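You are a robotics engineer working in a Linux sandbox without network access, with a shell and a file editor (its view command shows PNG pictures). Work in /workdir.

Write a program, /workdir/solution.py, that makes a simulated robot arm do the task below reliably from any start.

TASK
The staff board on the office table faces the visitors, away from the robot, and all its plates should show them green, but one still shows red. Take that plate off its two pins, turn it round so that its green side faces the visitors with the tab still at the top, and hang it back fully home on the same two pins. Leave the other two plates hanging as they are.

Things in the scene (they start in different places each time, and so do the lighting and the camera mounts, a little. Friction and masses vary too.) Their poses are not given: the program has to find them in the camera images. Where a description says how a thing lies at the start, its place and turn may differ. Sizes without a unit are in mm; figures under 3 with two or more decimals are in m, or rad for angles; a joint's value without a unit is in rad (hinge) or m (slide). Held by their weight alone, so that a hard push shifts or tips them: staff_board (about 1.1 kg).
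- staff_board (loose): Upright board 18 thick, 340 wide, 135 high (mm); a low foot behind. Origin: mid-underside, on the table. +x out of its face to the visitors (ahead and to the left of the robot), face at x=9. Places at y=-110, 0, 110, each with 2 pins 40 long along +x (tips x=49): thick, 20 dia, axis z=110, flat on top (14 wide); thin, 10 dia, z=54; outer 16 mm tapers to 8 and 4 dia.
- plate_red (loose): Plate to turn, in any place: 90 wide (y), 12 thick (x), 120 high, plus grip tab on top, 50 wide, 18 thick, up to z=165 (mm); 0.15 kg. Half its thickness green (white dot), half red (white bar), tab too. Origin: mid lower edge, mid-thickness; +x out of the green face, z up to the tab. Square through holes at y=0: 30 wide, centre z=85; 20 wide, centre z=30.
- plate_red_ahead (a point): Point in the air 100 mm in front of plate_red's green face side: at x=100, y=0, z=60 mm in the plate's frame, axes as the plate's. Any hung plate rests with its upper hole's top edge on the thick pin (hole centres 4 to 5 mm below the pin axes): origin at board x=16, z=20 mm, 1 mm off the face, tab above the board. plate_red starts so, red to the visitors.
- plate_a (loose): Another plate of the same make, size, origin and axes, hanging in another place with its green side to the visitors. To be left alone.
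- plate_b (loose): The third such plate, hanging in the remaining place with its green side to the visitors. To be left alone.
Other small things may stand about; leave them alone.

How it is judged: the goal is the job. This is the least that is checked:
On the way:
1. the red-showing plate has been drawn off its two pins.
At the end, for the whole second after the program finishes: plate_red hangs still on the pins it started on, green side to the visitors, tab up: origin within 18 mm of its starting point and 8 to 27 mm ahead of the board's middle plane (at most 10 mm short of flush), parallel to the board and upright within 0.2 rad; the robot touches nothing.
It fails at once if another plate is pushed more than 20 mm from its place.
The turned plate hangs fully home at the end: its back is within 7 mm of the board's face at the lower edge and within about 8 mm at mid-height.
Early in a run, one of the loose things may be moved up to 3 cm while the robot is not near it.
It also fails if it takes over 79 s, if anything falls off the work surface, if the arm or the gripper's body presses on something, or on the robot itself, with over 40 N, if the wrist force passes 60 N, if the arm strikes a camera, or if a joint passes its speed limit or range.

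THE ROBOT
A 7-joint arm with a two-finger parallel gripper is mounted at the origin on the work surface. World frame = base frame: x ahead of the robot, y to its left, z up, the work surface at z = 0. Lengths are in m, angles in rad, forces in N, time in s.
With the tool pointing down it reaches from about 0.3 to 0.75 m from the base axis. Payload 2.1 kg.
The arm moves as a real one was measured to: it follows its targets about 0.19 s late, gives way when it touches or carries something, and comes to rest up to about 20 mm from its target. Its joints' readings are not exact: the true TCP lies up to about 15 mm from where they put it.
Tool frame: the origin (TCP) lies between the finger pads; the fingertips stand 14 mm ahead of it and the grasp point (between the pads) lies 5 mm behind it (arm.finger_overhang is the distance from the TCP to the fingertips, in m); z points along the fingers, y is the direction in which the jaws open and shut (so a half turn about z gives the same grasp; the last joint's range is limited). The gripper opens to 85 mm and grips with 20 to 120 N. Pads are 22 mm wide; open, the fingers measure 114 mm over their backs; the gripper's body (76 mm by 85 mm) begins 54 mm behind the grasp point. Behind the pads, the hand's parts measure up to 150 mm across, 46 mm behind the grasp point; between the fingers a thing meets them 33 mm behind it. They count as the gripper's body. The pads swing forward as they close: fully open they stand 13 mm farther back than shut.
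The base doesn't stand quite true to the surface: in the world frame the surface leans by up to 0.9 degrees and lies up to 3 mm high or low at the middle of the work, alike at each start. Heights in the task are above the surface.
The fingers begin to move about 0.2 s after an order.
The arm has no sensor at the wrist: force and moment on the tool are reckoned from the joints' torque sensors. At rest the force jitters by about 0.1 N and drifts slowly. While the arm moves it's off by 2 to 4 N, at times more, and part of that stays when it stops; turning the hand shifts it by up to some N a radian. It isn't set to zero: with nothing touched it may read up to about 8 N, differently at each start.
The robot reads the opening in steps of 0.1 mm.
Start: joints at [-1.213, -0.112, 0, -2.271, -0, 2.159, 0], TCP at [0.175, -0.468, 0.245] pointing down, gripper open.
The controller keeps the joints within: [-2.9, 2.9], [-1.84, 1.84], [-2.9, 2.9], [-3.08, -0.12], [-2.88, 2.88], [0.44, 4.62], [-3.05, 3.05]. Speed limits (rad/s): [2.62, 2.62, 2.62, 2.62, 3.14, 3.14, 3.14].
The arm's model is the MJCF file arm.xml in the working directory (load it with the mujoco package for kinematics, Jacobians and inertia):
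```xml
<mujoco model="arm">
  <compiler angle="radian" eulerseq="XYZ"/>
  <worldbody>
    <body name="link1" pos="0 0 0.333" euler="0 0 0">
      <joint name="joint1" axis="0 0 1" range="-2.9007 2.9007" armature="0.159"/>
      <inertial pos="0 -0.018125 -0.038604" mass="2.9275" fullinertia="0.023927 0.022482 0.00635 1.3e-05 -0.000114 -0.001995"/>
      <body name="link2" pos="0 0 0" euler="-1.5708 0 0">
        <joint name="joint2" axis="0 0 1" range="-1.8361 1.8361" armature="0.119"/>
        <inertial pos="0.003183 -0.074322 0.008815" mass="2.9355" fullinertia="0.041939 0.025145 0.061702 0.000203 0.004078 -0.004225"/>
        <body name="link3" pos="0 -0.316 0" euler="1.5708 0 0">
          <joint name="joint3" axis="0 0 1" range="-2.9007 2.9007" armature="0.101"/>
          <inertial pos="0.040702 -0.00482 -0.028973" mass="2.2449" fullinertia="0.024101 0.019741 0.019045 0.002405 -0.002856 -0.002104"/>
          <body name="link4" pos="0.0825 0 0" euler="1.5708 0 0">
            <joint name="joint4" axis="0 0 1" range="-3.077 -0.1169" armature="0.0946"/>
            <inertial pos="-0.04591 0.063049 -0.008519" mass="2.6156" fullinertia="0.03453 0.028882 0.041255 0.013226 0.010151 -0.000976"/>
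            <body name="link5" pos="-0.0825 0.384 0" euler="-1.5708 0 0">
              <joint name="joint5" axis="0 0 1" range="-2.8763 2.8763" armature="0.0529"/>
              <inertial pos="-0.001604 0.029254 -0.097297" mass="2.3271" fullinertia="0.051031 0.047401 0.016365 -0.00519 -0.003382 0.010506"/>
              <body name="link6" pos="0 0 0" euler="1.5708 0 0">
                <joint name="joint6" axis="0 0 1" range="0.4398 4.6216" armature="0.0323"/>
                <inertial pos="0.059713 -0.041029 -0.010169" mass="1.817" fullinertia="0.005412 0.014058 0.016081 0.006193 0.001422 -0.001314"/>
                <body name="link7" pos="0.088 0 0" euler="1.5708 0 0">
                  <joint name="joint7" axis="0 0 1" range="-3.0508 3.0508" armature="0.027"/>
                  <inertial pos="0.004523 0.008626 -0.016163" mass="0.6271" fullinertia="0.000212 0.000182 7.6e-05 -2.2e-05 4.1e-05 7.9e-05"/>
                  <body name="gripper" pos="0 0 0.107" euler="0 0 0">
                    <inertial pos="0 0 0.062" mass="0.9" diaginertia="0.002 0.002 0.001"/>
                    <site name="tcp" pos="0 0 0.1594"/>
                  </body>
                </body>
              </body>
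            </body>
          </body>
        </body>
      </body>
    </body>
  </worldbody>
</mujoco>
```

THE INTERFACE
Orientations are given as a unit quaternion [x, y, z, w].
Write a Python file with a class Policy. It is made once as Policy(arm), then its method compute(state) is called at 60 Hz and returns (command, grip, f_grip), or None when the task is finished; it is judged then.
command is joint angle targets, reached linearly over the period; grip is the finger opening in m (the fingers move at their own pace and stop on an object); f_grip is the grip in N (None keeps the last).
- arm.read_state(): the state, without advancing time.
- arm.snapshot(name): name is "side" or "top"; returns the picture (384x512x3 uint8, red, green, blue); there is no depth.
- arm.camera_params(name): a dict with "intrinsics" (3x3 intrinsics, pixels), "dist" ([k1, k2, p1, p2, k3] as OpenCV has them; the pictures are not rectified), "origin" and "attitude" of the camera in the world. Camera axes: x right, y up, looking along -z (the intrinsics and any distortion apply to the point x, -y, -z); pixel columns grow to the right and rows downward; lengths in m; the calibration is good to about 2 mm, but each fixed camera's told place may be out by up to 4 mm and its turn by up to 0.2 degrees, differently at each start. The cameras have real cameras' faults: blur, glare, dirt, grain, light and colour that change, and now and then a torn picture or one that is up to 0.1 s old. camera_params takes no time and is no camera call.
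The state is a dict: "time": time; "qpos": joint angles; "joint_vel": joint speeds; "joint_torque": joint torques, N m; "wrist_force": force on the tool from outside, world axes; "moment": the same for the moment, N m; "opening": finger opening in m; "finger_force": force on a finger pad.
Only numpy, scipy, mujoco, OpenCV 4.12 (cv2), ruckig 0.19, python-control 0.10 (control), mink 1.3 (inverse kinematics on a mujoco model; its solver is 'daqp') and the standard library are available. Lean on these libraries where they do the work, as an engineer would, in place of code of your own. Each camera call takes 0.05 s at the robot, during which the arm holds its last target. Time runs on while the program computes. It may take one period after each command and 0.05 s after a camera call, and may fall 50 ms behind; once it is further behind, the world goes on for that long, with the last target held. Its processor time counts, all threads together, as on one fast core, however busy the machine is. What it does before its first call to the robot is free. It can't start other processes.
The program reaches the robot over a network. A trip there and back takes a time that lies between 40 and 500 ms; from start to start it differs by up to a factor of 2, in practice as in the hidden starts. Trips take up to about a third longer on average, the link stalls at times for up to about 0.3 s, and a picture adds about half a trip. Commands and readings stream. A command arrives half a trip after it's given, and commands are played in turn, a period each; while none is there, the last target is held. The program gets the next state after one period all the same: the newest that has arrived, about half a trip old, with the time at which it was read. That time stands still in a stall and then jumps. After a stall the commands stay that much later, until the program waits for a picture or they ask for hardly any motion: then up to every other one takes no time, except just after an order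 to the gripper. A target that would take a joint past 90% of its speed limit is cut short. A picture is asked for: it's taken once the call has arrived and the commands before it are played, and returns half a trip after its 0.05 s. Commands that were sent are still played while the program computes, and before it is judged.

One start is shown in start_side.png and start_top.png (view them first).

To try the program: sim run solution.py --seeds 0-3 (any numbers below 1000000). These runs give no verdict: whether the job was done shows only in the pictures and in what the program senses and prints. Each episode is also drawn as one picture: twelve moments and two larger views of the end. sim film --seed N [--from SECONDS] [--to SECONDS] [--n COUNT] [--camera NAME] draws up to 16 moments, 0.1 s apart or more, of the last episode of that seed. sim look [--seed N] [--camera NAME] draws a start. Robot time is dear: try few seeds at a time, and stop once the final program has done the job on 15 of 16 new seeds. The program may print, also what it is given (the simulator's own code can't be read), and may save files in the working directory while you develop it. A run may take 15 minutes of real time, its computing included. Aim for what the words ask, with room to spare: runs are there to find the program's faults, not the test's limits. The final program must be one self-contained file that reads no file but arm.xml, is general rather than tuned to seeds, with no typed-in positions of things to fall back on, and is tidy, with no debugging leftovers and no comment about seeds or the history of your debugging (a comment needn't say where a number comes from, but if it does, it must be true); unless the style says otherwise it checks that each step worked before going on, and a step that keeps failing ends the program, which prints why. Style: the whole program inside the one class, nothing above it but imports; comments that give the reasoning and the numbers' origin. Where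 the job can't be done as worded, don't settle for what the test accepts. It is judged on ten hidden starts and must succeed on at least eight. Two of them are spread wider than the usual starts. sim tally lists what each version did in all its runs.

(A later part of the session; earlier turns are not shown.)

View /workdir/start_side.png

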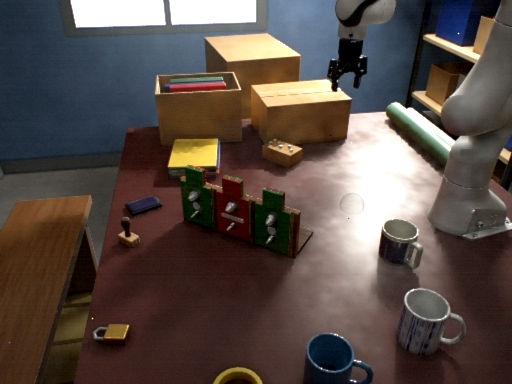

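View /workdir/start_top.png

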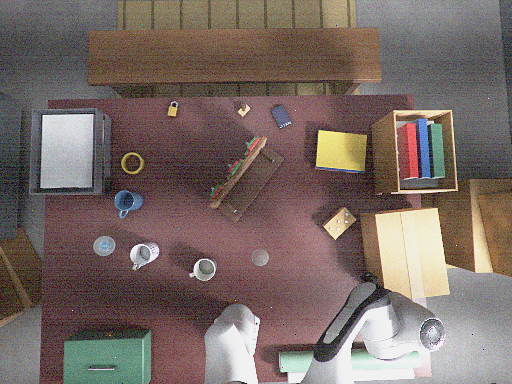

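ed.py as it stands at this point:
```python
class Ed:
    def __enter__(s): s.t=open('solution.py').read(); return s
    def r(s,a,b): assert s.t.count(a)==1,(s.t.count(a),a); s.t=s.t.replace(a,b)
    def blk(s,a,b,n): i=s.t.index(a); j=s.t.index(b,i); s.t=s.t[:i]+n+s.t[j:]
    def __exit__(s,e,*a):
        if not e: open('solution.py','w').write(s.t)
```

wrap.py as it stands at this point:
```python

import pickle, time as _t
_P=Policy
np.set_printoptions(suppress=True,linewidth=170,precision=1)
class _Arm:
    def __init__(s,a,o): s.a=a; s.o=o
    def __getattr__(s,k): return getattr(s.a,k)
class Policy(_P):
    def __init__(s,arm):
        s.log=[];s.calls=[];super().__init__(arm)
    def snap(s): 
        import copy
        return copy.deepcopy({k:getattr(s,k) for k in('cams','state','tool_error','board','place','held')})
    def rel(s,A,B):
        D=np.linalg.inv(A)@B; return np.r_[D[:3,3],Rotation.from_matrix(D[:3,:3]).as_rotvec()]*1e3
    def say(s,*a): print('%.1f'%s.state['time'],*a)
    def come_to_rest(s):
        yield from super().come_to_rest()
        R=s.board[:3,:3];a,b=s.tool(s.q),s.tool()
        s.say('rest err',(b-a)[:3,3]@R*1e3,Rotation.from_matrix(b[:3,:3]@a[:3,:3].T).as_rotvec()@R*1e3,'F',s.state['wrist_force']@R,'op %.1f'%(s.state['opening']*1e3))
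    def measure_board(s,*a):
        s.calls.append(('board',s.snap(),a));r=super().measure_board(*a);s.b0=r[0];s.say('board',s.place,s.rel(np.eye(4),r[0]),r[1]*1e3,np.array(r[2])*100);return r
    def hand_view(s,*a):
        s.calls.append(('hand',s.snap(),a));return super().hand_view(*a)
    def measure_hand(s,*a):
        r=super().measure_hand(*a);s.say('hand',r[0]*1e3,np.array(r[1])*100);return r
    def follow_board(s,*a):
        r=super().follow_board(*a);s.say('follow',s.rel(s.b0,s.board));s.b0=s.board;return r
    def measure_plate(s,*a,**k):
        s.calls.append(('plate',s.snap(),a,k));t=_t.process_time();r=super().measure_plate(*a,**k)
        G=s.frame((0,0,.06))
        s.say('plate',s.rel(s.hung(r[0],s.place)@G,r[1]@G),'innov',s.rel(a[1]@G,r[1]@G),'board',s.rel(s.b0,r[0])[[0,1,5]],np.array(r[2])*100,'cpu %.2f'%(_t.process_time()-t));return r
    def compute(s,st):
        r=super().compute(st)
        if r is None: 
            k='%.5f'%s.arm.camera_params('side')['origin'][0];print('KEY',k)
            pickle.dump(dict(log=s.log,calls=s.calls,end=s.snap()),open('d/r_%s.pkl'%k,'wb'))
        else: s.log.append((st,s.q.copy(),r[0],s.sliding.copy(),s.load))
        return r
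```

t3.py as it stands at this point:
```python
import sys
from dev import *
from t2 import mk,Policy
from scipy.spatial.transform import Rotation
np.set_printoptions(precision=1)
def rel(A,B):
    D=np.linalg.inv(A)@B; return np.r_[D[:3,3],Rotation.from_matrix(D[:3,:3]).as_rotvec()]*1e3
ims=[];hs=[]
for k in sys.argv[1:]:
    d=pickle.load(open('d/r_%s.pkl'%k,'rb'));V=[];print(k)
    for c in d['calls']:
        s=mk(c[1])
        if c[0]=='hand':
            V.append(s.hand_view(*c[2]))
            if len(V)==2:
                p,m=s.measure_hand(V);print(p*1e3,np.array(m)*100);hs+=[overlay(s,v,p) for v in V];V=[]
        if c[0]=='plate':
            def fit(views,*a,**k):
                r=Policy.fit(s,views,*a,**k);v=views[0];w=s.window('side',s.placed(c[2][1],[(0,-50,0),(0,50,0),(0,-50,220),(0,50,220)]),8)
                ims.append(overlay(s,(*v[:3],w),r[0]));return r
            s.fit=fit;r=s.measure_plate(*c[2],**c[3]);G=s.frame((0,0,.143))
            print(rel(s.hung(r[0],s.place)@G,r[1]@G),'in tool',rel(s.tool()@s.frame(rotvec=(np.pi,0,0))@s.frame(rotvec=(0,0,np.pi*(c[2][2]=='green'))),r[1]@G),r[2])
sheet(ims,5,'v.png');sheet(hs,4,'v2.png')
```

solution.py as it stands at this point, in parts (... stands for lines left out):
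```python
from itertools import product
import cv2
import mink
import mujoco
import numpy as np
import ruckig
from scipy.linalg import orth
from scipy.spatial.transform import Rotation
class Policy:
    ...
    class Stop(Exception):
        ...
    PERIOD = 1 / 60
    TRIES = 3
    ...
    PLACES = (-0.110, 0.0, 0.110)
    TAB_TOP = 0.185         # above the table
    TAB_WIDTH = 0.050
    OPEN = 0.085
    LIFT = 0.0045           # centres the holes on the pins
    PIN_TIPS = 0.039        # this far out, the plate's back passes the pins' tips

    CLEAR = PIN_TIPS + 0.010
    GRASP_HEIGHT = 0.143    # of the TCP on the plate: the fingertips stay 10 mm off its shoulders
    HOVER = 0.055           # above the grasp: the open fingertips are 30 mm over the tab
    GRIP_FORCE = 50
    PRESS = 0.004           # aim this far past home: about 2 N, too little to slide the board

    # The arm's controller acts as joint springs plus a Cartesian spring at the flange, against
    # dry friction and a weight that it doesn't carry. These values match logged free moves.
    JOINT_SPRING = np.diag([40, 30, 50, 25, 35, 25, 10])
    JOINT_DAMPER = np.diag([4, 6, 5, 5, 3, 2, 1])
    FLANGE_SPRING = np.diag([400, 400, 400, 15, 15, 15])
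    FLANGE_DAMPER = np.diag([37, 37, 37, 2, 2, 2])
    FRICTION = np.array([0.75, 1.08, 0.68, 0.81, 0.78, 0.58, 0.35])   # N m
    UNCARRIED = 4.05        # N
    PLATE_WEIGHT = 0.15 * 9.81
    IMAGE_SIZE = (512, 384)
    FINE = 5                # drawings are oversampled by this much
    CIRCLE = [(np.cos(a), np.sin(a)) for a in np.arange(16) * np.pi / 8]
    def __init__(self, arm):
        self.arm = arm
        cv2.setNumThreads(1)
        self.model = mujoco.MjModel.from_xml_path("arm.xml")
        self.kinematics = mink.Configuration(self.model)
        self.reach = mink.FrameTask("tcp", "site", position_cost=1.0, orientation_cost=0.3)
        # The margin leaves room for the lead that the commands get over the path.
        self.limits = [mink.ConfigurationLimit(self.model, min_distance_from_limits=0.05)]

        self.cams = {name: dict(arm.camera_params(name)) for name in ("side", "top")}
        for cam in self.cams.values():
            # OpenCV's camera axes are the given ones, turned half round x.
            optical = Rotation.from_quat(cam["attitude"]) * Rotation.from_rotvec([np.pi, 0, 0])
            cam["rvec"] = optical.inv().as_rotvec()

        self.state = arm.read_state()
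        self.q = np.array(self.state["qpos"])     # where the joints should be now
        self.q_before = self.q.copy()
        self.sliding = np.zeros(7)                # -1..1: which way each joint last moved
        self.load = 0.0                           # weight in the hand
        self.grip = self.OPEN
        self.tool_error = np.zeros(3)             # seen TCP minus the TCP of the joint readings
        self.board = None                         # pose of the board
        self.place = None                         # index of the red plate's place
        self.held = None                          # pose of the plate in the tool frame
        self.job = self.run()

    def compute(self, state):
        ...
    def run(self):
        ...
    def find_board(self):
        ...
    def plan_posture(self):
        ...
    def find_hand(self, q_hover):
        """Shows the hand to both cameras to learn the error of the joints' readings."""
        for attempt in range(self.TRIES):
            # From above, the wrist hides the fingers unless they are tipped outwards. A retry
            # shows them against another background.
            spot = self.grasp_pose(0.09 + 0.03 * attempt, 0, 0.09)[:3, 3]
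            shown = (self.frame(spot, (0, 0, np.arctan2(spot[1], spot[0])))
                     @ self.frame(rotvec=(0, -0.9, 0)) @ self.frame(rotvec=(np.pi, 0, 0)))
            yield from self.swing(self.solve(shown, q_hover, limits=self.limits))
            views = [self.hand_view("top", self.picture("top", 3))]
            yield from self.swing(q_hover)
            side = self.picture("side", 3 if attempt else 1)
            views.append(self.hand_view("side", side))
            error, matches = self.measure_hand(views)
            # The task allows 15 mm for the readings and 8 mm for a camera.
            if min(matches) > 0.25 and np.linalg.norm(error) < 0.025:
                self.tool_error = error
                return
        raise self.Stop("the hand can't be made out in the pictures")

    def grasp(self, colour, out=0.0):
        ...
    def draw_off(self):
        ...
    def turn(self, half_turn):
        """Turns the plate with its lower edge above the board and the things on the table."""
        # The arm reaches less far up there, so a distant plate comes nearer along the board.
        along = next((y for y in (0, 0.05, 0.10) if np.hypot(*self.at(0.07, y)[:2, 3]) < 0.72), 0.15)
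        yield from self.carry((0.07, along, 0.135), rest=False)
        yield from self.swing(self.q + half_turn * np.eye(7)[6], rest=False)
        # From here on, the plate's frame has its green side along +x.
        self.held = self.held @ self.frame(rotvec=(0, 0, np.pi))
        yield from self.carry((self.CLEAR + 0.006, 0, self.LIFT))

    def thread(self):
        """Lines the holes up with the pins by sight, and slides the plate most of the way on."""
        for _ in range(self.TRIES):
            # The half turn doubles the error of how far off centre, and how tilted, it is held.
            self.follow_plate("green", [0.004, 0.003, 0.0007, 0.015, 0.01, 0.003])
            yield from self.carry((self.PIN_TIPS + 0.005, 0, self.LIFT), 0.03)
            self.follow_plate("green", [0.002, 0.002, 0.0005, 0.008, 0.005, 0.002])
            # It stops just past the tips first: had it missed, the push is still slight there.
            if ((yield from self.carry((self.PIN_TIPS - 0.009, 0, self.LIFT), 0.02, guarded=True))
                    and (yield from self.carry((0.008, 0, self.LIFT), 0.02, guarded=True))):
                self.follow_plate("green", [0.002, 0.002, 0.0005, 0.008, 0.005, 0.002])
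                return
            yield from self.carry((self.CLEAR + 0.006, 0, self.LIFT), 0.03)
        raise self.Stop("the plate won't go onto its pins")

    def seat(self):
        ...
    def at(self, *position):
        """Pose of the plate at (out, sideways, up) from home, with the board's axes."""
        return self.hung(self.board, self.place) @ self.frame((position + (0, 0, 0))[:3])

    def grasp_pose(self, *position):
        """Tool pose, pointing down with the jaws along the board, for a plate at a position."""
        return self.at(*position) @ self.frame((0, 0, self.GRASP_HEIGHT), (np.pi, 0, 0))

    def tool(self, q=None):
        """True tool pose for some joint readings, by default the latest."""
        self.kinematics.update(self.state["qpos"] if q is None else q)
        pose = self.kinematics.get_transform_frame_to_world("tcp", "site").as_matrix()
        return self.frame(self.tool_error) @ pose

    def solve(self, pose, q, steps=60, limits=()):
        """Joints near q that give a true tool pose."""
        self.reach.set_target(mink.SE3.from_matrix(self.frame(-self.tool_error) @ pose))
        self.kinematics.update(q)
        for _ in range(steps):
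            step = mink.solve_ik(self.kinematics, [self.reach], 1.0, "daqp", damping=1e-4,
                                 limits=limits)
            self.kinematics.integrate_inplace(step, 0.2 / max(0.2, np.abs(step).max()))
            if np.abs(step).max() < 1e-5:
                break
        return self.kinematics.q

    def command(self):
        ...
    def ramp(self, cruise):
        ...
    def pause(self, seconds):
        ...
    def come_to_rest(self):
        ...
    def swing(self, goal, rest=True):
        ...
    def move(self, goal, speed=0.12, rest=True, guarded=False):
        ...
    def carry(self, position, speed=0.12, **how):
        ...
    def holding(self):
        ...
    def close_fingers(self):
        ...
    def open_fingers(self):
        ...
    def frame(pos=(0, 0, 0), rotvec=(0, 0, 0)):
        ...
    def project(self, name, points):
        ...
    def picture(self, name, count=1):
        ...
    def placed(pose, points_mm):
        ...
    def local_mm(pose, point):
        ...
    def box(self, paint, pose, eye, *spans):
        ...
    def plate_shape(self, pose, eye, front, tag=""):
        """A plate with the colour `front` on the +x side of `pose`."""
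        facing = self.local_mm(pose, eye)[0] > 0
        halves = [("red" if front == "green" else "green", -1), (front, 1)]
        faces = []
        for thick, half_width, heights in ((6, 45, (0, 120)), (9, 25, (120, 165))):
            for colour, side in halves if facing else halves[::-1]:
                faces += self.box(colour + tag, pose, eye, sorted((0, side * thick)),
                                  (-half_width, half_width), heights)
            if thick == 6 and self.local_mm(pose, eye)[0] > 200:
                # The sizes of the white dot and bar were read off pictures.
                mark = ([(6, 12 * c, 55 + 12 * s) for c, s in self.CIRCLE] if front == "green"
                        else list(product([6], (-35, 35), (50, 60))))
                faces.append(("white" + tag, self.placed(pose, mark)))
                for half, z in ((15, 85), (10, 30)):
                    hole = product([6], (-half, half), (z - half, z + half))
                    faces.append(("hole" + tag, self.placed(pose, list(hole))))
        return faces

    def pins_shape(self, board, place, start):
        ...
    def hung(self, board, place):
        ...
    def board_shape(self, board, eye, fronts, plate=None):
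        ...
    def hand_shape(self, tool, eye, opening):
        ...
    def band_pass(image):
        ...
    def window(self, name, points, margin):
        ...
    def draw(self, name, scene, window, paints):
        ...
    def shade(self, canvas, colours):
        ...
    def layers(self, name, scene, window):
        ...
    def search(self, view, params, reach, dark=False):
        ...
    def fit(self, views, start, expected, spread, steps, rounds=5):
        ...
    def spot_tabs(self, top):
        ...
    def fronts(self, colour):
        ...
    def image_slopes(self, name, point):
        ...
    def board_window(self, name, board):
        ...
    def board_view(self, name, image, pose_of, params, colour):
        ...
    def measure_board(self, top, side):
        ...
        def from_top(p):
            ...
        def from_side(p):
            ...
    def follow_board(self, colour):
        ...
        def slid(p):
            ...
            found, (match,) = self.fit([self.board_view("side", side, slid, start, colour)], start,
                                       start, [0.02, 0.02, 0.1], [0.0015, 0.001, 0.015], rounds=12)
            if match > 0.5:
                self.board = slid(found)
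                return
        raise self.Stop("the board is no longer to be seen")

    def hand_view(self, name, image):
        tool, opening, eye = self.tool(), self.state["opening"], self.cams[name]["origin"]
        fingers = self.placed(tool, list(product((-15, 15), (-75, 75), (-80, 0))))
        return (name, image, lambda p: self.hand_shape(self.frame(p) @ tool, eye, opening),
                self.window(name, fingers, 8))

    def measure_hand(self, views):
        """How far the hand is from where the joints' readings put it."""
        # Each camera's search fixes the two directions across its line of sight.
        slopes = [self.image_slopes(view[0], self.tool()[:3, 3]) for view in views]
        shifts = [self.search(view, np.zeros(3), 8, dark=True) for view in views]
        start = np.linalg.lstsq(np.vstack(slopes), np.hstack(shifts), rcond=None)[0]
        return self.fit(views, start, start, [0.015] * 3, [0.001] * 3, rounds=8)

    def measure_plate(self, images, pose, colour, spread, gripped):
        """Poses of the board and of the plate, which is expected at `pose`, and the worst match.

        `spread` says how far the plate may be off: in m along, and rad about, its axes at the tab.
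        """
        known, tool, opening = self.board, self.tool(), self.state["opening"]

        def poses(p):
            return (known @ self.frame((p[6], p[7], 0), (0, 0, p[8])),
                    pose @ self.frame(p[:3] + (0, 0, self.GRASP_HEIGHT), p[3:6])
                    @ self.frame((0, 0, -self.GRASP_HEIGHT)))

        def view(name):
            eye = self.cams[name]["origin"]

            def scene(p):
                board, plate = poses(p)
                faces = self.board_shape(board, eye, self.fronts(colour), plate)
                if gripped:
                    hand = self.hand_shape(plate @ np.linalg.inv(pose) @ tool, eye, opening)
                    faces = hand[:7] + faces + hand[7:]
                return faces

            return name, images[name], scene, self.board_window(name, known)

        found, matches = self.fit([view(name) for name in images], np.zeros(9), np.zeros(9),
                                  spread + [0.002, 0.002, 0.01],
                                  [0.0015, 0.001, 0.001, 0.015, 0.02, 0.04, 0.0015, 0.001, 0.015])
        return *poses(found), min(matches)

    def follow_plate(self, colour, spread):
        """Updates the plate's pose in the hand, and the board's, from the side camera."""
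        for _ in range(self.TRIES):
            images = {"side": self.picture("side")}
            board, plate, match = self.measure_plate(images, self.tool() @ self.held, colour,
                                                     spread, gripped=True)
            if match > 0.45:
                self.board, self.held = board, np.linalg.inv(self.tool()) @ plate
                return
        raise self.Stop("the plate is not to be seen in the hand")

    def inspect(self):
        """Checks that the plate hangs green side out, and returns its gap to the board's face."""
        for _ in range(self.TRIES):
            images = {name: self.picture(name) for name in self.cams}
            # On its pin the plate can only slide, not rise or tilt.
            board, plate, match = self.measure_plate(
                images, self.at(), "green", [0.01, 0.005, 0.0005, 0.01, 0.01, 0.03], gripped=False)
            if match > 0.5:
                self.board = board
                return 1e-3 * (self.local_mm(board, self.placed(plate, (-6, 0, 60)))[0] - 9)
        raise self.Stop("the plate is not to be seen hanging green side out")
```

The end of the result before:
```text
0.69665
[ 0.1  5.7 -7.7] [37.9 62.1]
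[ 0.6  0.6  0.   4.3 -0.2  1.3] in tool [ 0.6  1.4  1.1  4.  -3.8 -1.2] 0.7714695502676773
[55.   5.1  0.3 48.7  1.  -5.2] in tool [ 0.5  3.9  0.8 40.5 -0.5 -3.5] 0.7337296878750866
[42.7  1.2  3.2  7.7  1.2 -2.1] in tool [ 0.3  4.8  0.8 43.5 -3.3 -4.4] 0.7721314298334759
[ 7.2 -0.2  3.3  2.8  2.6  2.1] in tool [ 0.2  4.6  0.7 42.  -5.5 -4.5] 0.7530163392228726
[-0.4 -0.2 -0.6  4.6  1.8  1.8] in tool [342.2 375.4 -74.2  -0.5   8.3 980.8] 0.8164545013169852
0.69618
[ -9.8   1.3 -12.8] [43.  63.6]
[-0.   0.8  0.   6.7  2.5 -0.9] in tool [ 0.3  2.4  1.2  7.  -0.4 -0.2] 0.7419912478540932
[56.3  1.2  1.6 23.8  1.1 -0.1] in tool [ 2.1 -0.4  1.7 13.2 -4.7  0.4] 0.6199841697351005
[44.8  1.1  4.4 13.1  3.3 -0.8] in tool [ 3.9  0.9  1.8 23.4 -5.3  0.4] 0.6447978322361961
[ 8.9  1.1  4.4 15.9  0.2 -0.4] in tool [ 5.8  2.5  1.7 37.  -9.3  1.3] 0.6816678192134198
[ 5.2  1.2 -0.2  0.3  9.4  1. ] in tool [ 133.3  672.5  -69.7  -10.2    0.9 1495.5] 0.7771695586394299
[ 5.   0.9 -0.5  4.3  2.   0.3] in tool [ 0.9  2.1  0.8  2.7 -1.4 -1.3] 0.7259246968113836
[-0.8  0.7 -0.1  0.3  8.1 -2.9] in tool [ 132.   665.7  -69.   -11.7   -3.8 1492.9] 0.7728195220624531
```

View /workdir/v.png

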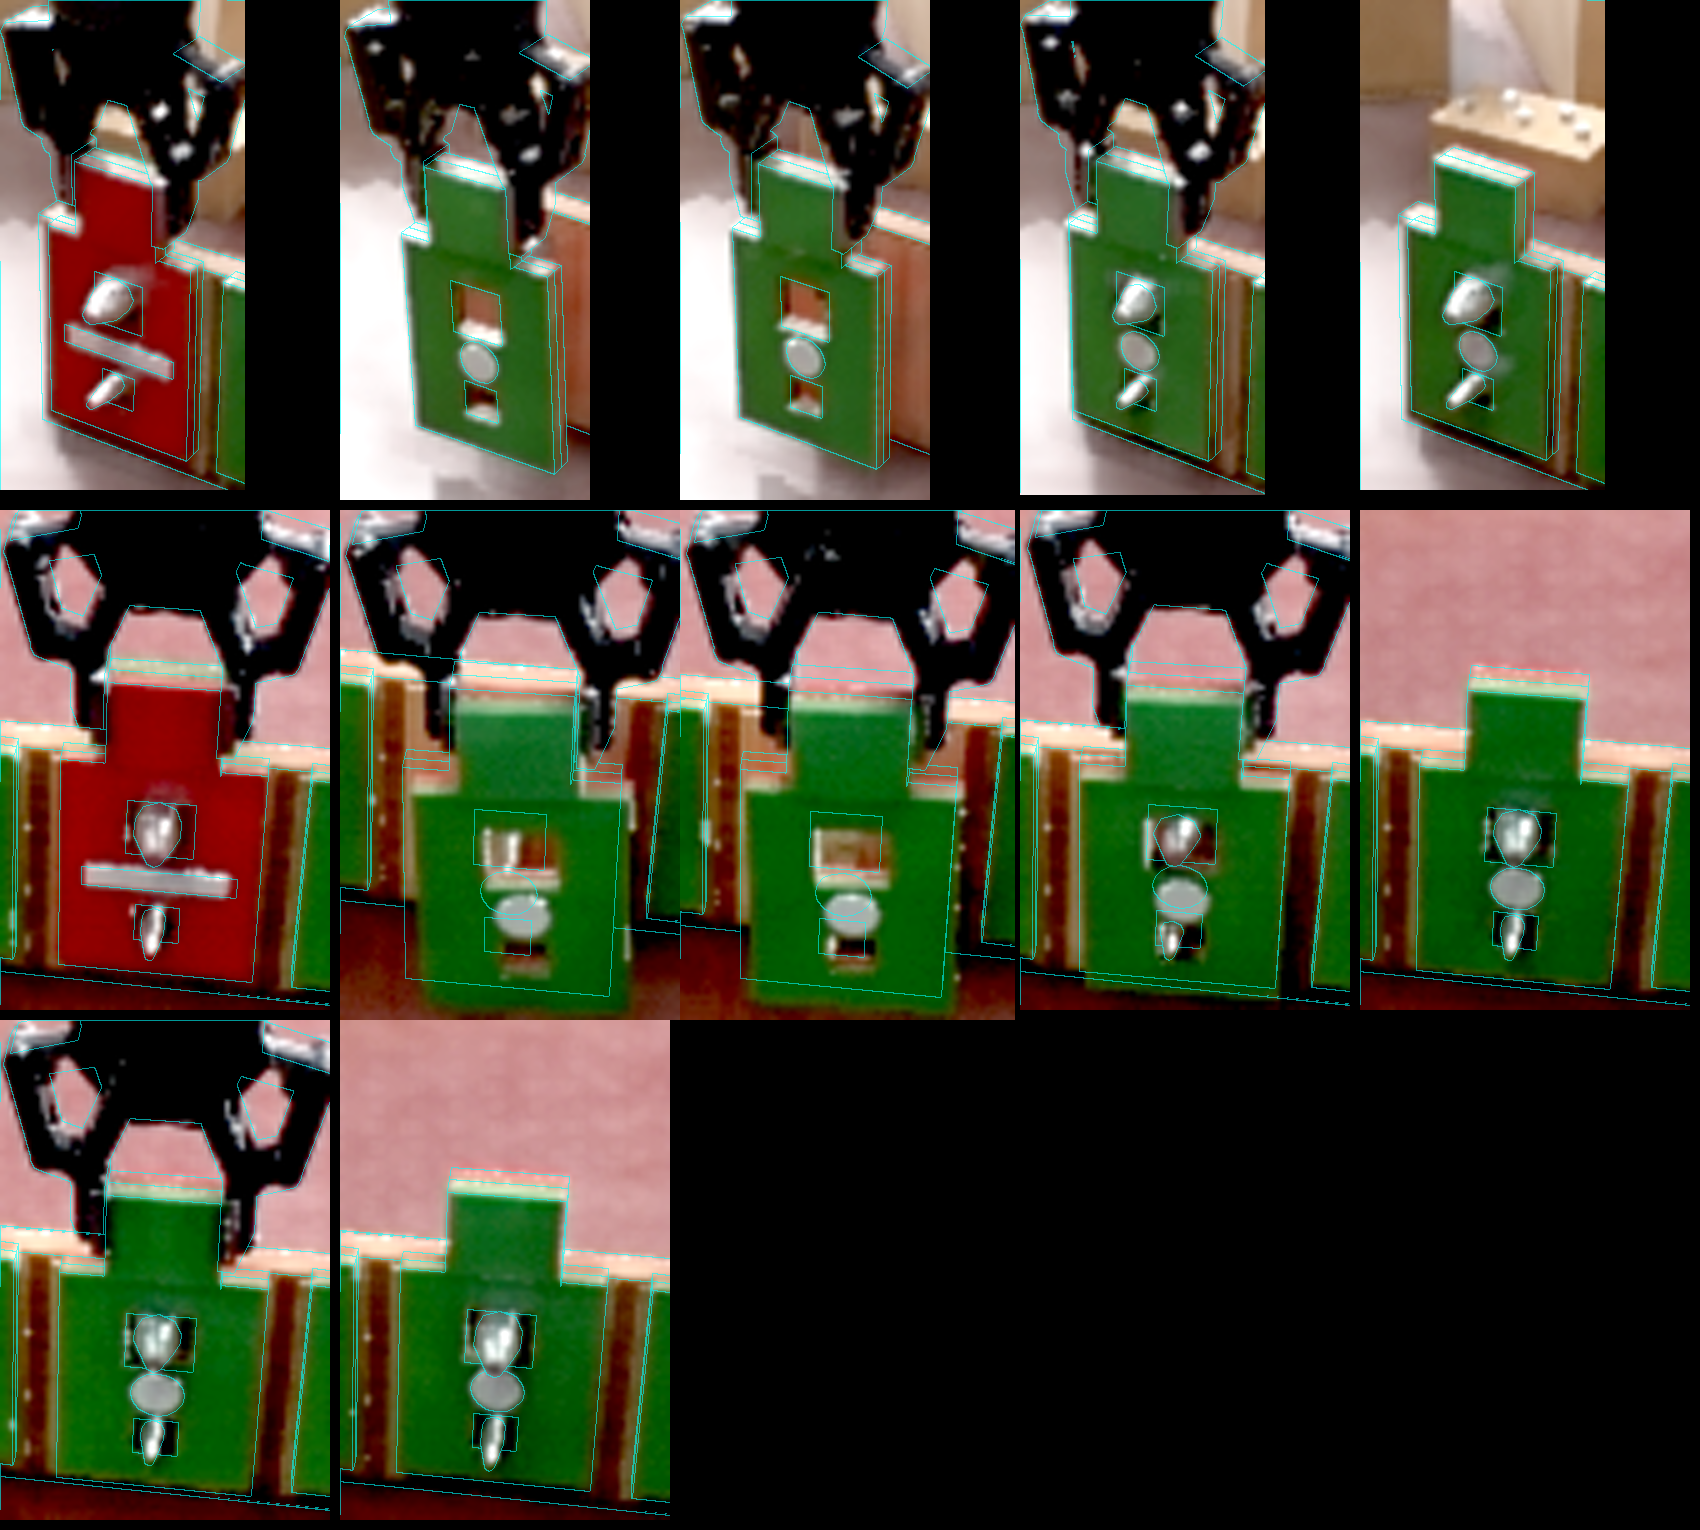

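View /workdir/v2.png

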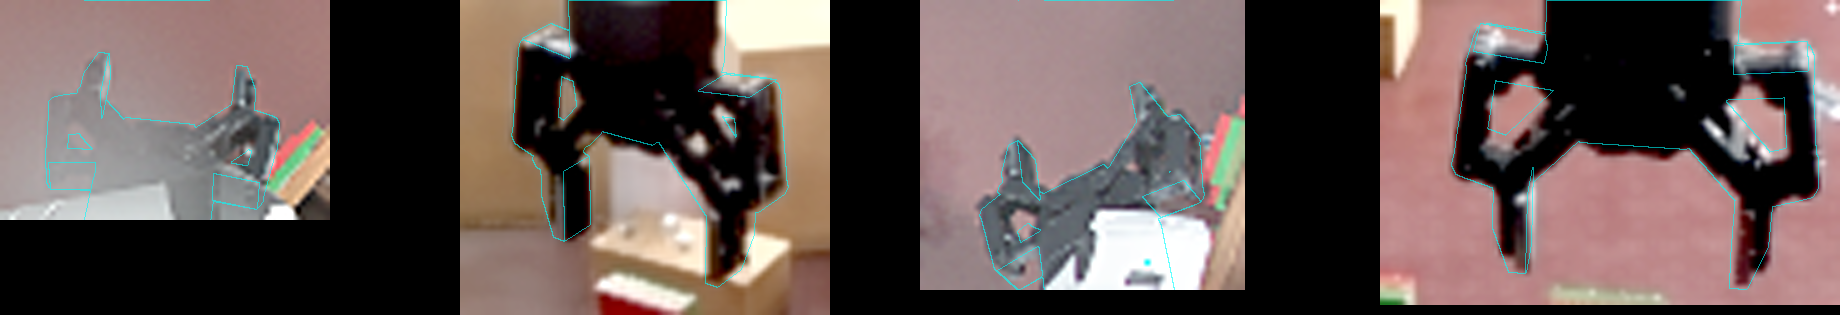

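```bash
cd /workdir; python - <<'E'
from ed import Ed
with Ed() as e:
    e.r('''                    faces.append(("hole" + tag, self.placed(pose, list(hole))))
''','''                    sill = product((-6, 6), (-0.9 * half, 0.6 * half), [z - half])
                    faces.append(("hole" + tag, self.placed(pose, list(hole))))
                    faces.append((("sill" + tag, z), self.placed(pose, list(sill))))
''')
    e.blk("    def hand_view","    def follow_plate",'''    def hand_view(self, name, image):
        """The hand as it stands now; the parameters are those of `arm_error`."""
        q, opening, eye = self.state["qpos"], self.state["opening"], self.cams[name]["origin"]
        # From above, the wrist covers the gripper's body.
        extent = product((-15, 15), (-75, 75), (-70 if name == "top" else -125, 0))
        return (name, image, lambda p: self.hand_shape(self.tool(q, p), eye, opening),
                self.window(name, self.placed(self.tool(), list(extent)), 8))

    def measure_hand(self, views):
        """The arm's error that best explains where the hand is in the pictures."""
        none = np.zeros(9)
        spread, steps = np.array([0.005] * 3 + [0.01] * 6), np.array([0.001] * 3 + [0.003] * 6)
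        # A rough search in each picture gives the fit its start.
        slopes = []
        for name, _, scene, _ in views:
            centres = np.array([self.project(name, np.vstack([face[1] for face in scene(p)]).mean(0))
                                for p in (none, *np.diag(spread))])
            slopes.append((centres[1:] - centres[0]).T)
        slopes = np.vstack(slopes)
        shifts = np.hstack([self.search(view, none, 8, dark=True) for view in views])
        start = spread * np.linalg.solve(slopes.T @ slopes + 0.2 * np.eye(9), slopes.T @ shifts)
        return self.fit(views, start, none, spread, steps, rounds=8)

    def measure_plate(self, images, pose, colour, spread, gripped):
        """Poses of the board and of the plate, which is expected at `pose`, and the plate's match.

        `spread` says how far the plate may be off: in m along, and rad about, its axes at the tab.
        """
        known, tool, opening = self.board, self.tool(), self.state["opening"]
        outline = self.placed(pose, list(product((-6, 6), (-45, 45), (0, 160))))

        def plate_of(p):
            return (pose @ self.frame(p[:3] + (0, 0, self.GRASP_HEIGHT), p[3:])
                    @ self.frame((0, 0, -self.GRASP_HEIGHT)))

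        def board_of(p):
            return known @ self.frame((p[0], p[1], 0), (0, 0, p[2]))

        def scene(name, board, plate):
            eye = self.cams[name]["origin"]
            faces = self.board_shape(board, eye, self.fronts(colour), plate)
            if not gripped:
                return faces
            # The fingers lie against the tab, one behind it and one in front.
            aside = self.local_mm(tool, self.placed(plate, (0, 0, 143)))[1]
            hand = self.hand_shape(tool @ self.frame((0, 1e-3 * aside, 0)), eye, opening)
            behind = 1 + [paint for paint, _ in hand].index("pad")
            return hand[:behind] + faces + hand[behind:]

        # The fit only draws in from a pixel or two, so it also starts from a search's best place.
        none = np.zeros(6)
        alone = ("side", images["side"],
                 lambda _: self.plate_shape(pose, self.cams["side"]["origin"], colour),
                 self.window("side", outline, 8))
        shift = self.search(alone, none, 7)
        starts = [none]
        if np.abs(shift).max() > 1:
            slopes = self.image_slopes("side", outline.mean(0)) @ pose[:3, :2]
            starts.append(np.r_[np.linalg.solve(slopes, shift), none[2:]])
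        views = [(name, image, lambda p, name=name: scene(name, known, plate_of(p)),
                  self.window(name, outline, 8)) for name, image in images.items()]
        found, matches = max((self.fit(views, start, none, spread,
                                       [0.0015, 0.001, 0.001, 0.015, 0.02, 0.04], rounds=8)
                              for start in starts), key=lambda result: sum(result[1]))
        plate = plate_of(found)
        views = [(name, image, lambda p, name=name: scene(name, board_of(p), plate),
                  self.board_window(name, known)) for name, image in images.items()]
        slide, _ = self.fit(views, none[:3], none[:3], [0.002, 0.002, 0.01], [0.0015, 0.001, 0.015])
        return board_of(slide), plate, min(matches)

''')
    e.r("        self.tool_error = np.zeros(3)             # seen TCP minus the TCP of the joint readings\n",
        "        self.arm_error = np.zeros(9)              # the base's shift as seen, offsets of joints 1-6\n")
    e.blk("    def tool(self","        for _ in range(steps):",'''    def tool(self, q=None, error=None):
        """Tool pose, as the cameras would see it, for some joint readings (default: the latest)."""
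        q = self.state["qpos"] if q is None else q
        error = self.arm_error if error is None else error
        self.kinematics.update(q + np.r_[error[3:], 0])
        pose = self.kinematics.get_transform_frame_to_world("tcp", "site").as_matrix()
        return self.frame(error[:3]) @ pose

    def solve(self, pose, q, steps=60, limits=()):
        """Joint readings near q that give a tool pose."""
        offsets = np.r_[self.arm_error[3:], 0]
        self.reach.set_target(mink.SE3.from_matrix(self.frame(-self.arm_error[:3]) @ pose))
        self.kinematics.update(q + offsets)
''')
    e.r("return self.kinematics.q\n","return self.kinematics.q - offsets\n")
    e.blk("            spot = self.grasp_pose(0.09","        raise self.Stop(\"the hand",'''            spot = self.grasp_pose(0.09 + 0.03 * attempt, 0, 0.07)[:3, 3]
            facing = self.frame(spot, (0, 0, np.arctan2(spot[1], spot[0])))
            ahead, _, above = self.local_mm(facing, self.cams["top"]["origin"])
            tilt = np.clip(0.75 - np.arctan2(ahead, above), 0.7, 1.05)
            shown = facing @ self.frame(rotvec=(0, -tilt, 0)) @ self.frame(rotvec=(np.pi, 0, 0))
            yield from self.swing(self.solve(shown, q_hover, limits=self.limits))
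            count = 3 if attempt else 1
            views = [self.hand_view("top", self.picture("top", 3)),
                     self.hand_view("side", self.picture("side", count))]
            yield from self.swing(q_hover)
            views.append(self.hand_view("side", self.picture("side", count)))
            error, matches = self.measure_hand(views)
            # The task allows 15 mm for the readings and 8 mm for a camera.
            off = np.linalg.norm((self.tool(error=error) - self.tool())[:3, 3])
            if min(matches) > 0.25 and off < 0.025:
                self.arm_error = error
                return
''')
    e.r("        yield from self.carry((self.CLEAR + 0.006, 0, self.LIFT))\n","        yield from self.carry(self.STAND_OFF)\n")
    e.r("            yield from self.carry((self.CLEAR + 0.006, 0, self.LIFT), 0.03)\n","            yield from self.carry((self.CLEAR + 0.004, 0, self.LIFT), 0.03)\n")
    e.r("    GRASP_HEIGHT =","    STAND_OFF = (0.065, 0, 0.065)   # well clear of pins and table, for a look at the turned plate\n    GRASP_HEIGHT =")
    e.r("[0.004, 0.003, 0.0007, 0.015, 0.01, 0.003]","[0.008, 0.004, 0.0005, 0.03, 0.015, 0.003]")
    e.r("self.carry((self.PIN_TIPS + 0.005, 0, self.LIFT), 0.03)","self.carry((self.CLEAR, 0, self.LIFT), 0.07)")
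    e.t=e.t.replace("[0.002, 0.002, 0.0005, 0.008, 0.005, 0.002]","[0.004, 0.003, 0.0004, 0.015, 0.008, 0.002]")
E
sed -i "s/'tool_error'/'arm_error'/; s/s.say('hand',r\[0\]\*1e3/s.say('hand',r[0]*1e3,s.rel(s.tool(),s.tool(error=r[0]))/; s/np.array(r\[2\])\*100,'cpu/round(r[2]*100),'cpu/" wrap.py
sed -i "s/if len(V)==2:/if len(V)==(2 if 'tool_error' in c[1] else 3):/" t3.py; python t3.py 0.69665 0.69618
```

View /workdir/v.png

```text
0.69665
[ 1.5  2.5 -0.3 -1.5  8.1  6.8 -4.2  0.4 -0.7] [41.4 59.8]
[ 0.1 -0.  -0.6  5.   0.8  0.1] in tool [ 4.9  4.4 -7.2  4.7 -2.7 -1.3] 0.7442623150281404
[53.2  2.7 -2.1 58.7  2.9 -4.9] in tool [ 3.2  5.1 -9.2 50.5  1.4 -3.4] 0.7626020917803937
[43.1 -0.4  2.5 13.9  7.  -1.5] in tool [ 5.   7.1 -7.6 49.7  2.5 -4.3] 0.7828099184732981
[ 7.5 -2.   2.8 13.5  7.7  1. ] in tool [ 5.   6.6 -7.5 52.7 -0.5 -4.5] 0.682751132937625
[-0.4 -0.2 -0.5  1.9 -2.8  7.3] in tool [341.6 381.  -81.8  -0.7   2.7 986.5] 0.8258679723426519
0.69618
[-3.4  1.  -6.  -0.9  2.3  5.2 -9.   9.5 -9.2] [48.6 65.1]
[ 0.1 -0.   0.3  9.4  0.9 -0.7] in tool [ -1.8  11.3 -11.3   9.7  -2.    0.3] 0.6557395122123599
[68.7  5.   0.2 59.8 -0.3  0.3] in tool [ 12.3  12.6 -12.5  49.2  -6.    0.6] 0.5531143467725242
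[54.7  3.4  3.4 28.1  0.9 -0. ] in tool [ 11.7  12.9 -11.9  38.4  -7.7   0.9] 0.5288949377586195
[16.5  1.   3.6 21.9  3.9 -1.6] in tool [ 11.4  12.2 -11.7  43.   -5.5   0.6] 0.5782893910845668
[ 5.4  1.3 -0.1 -1.5  8.4  0.6] in tool [ 123.5  671.1  -82.4  -11.    -1.2 1495.9] 0.8008702800693552
[ 5.   0.1 -0.3  8.5  0.9 -0.4] in tool [ -1.4  10.9 -11.8   6.9  -2.6  -1.4] 0.630149389082069
[ -0.8   0.5  -0.2  -0.9   5.9 -10.1] in tool [ 122.6  664.2  -81.9  -11.    -6.4 1485.2] 0.774787139537032
```

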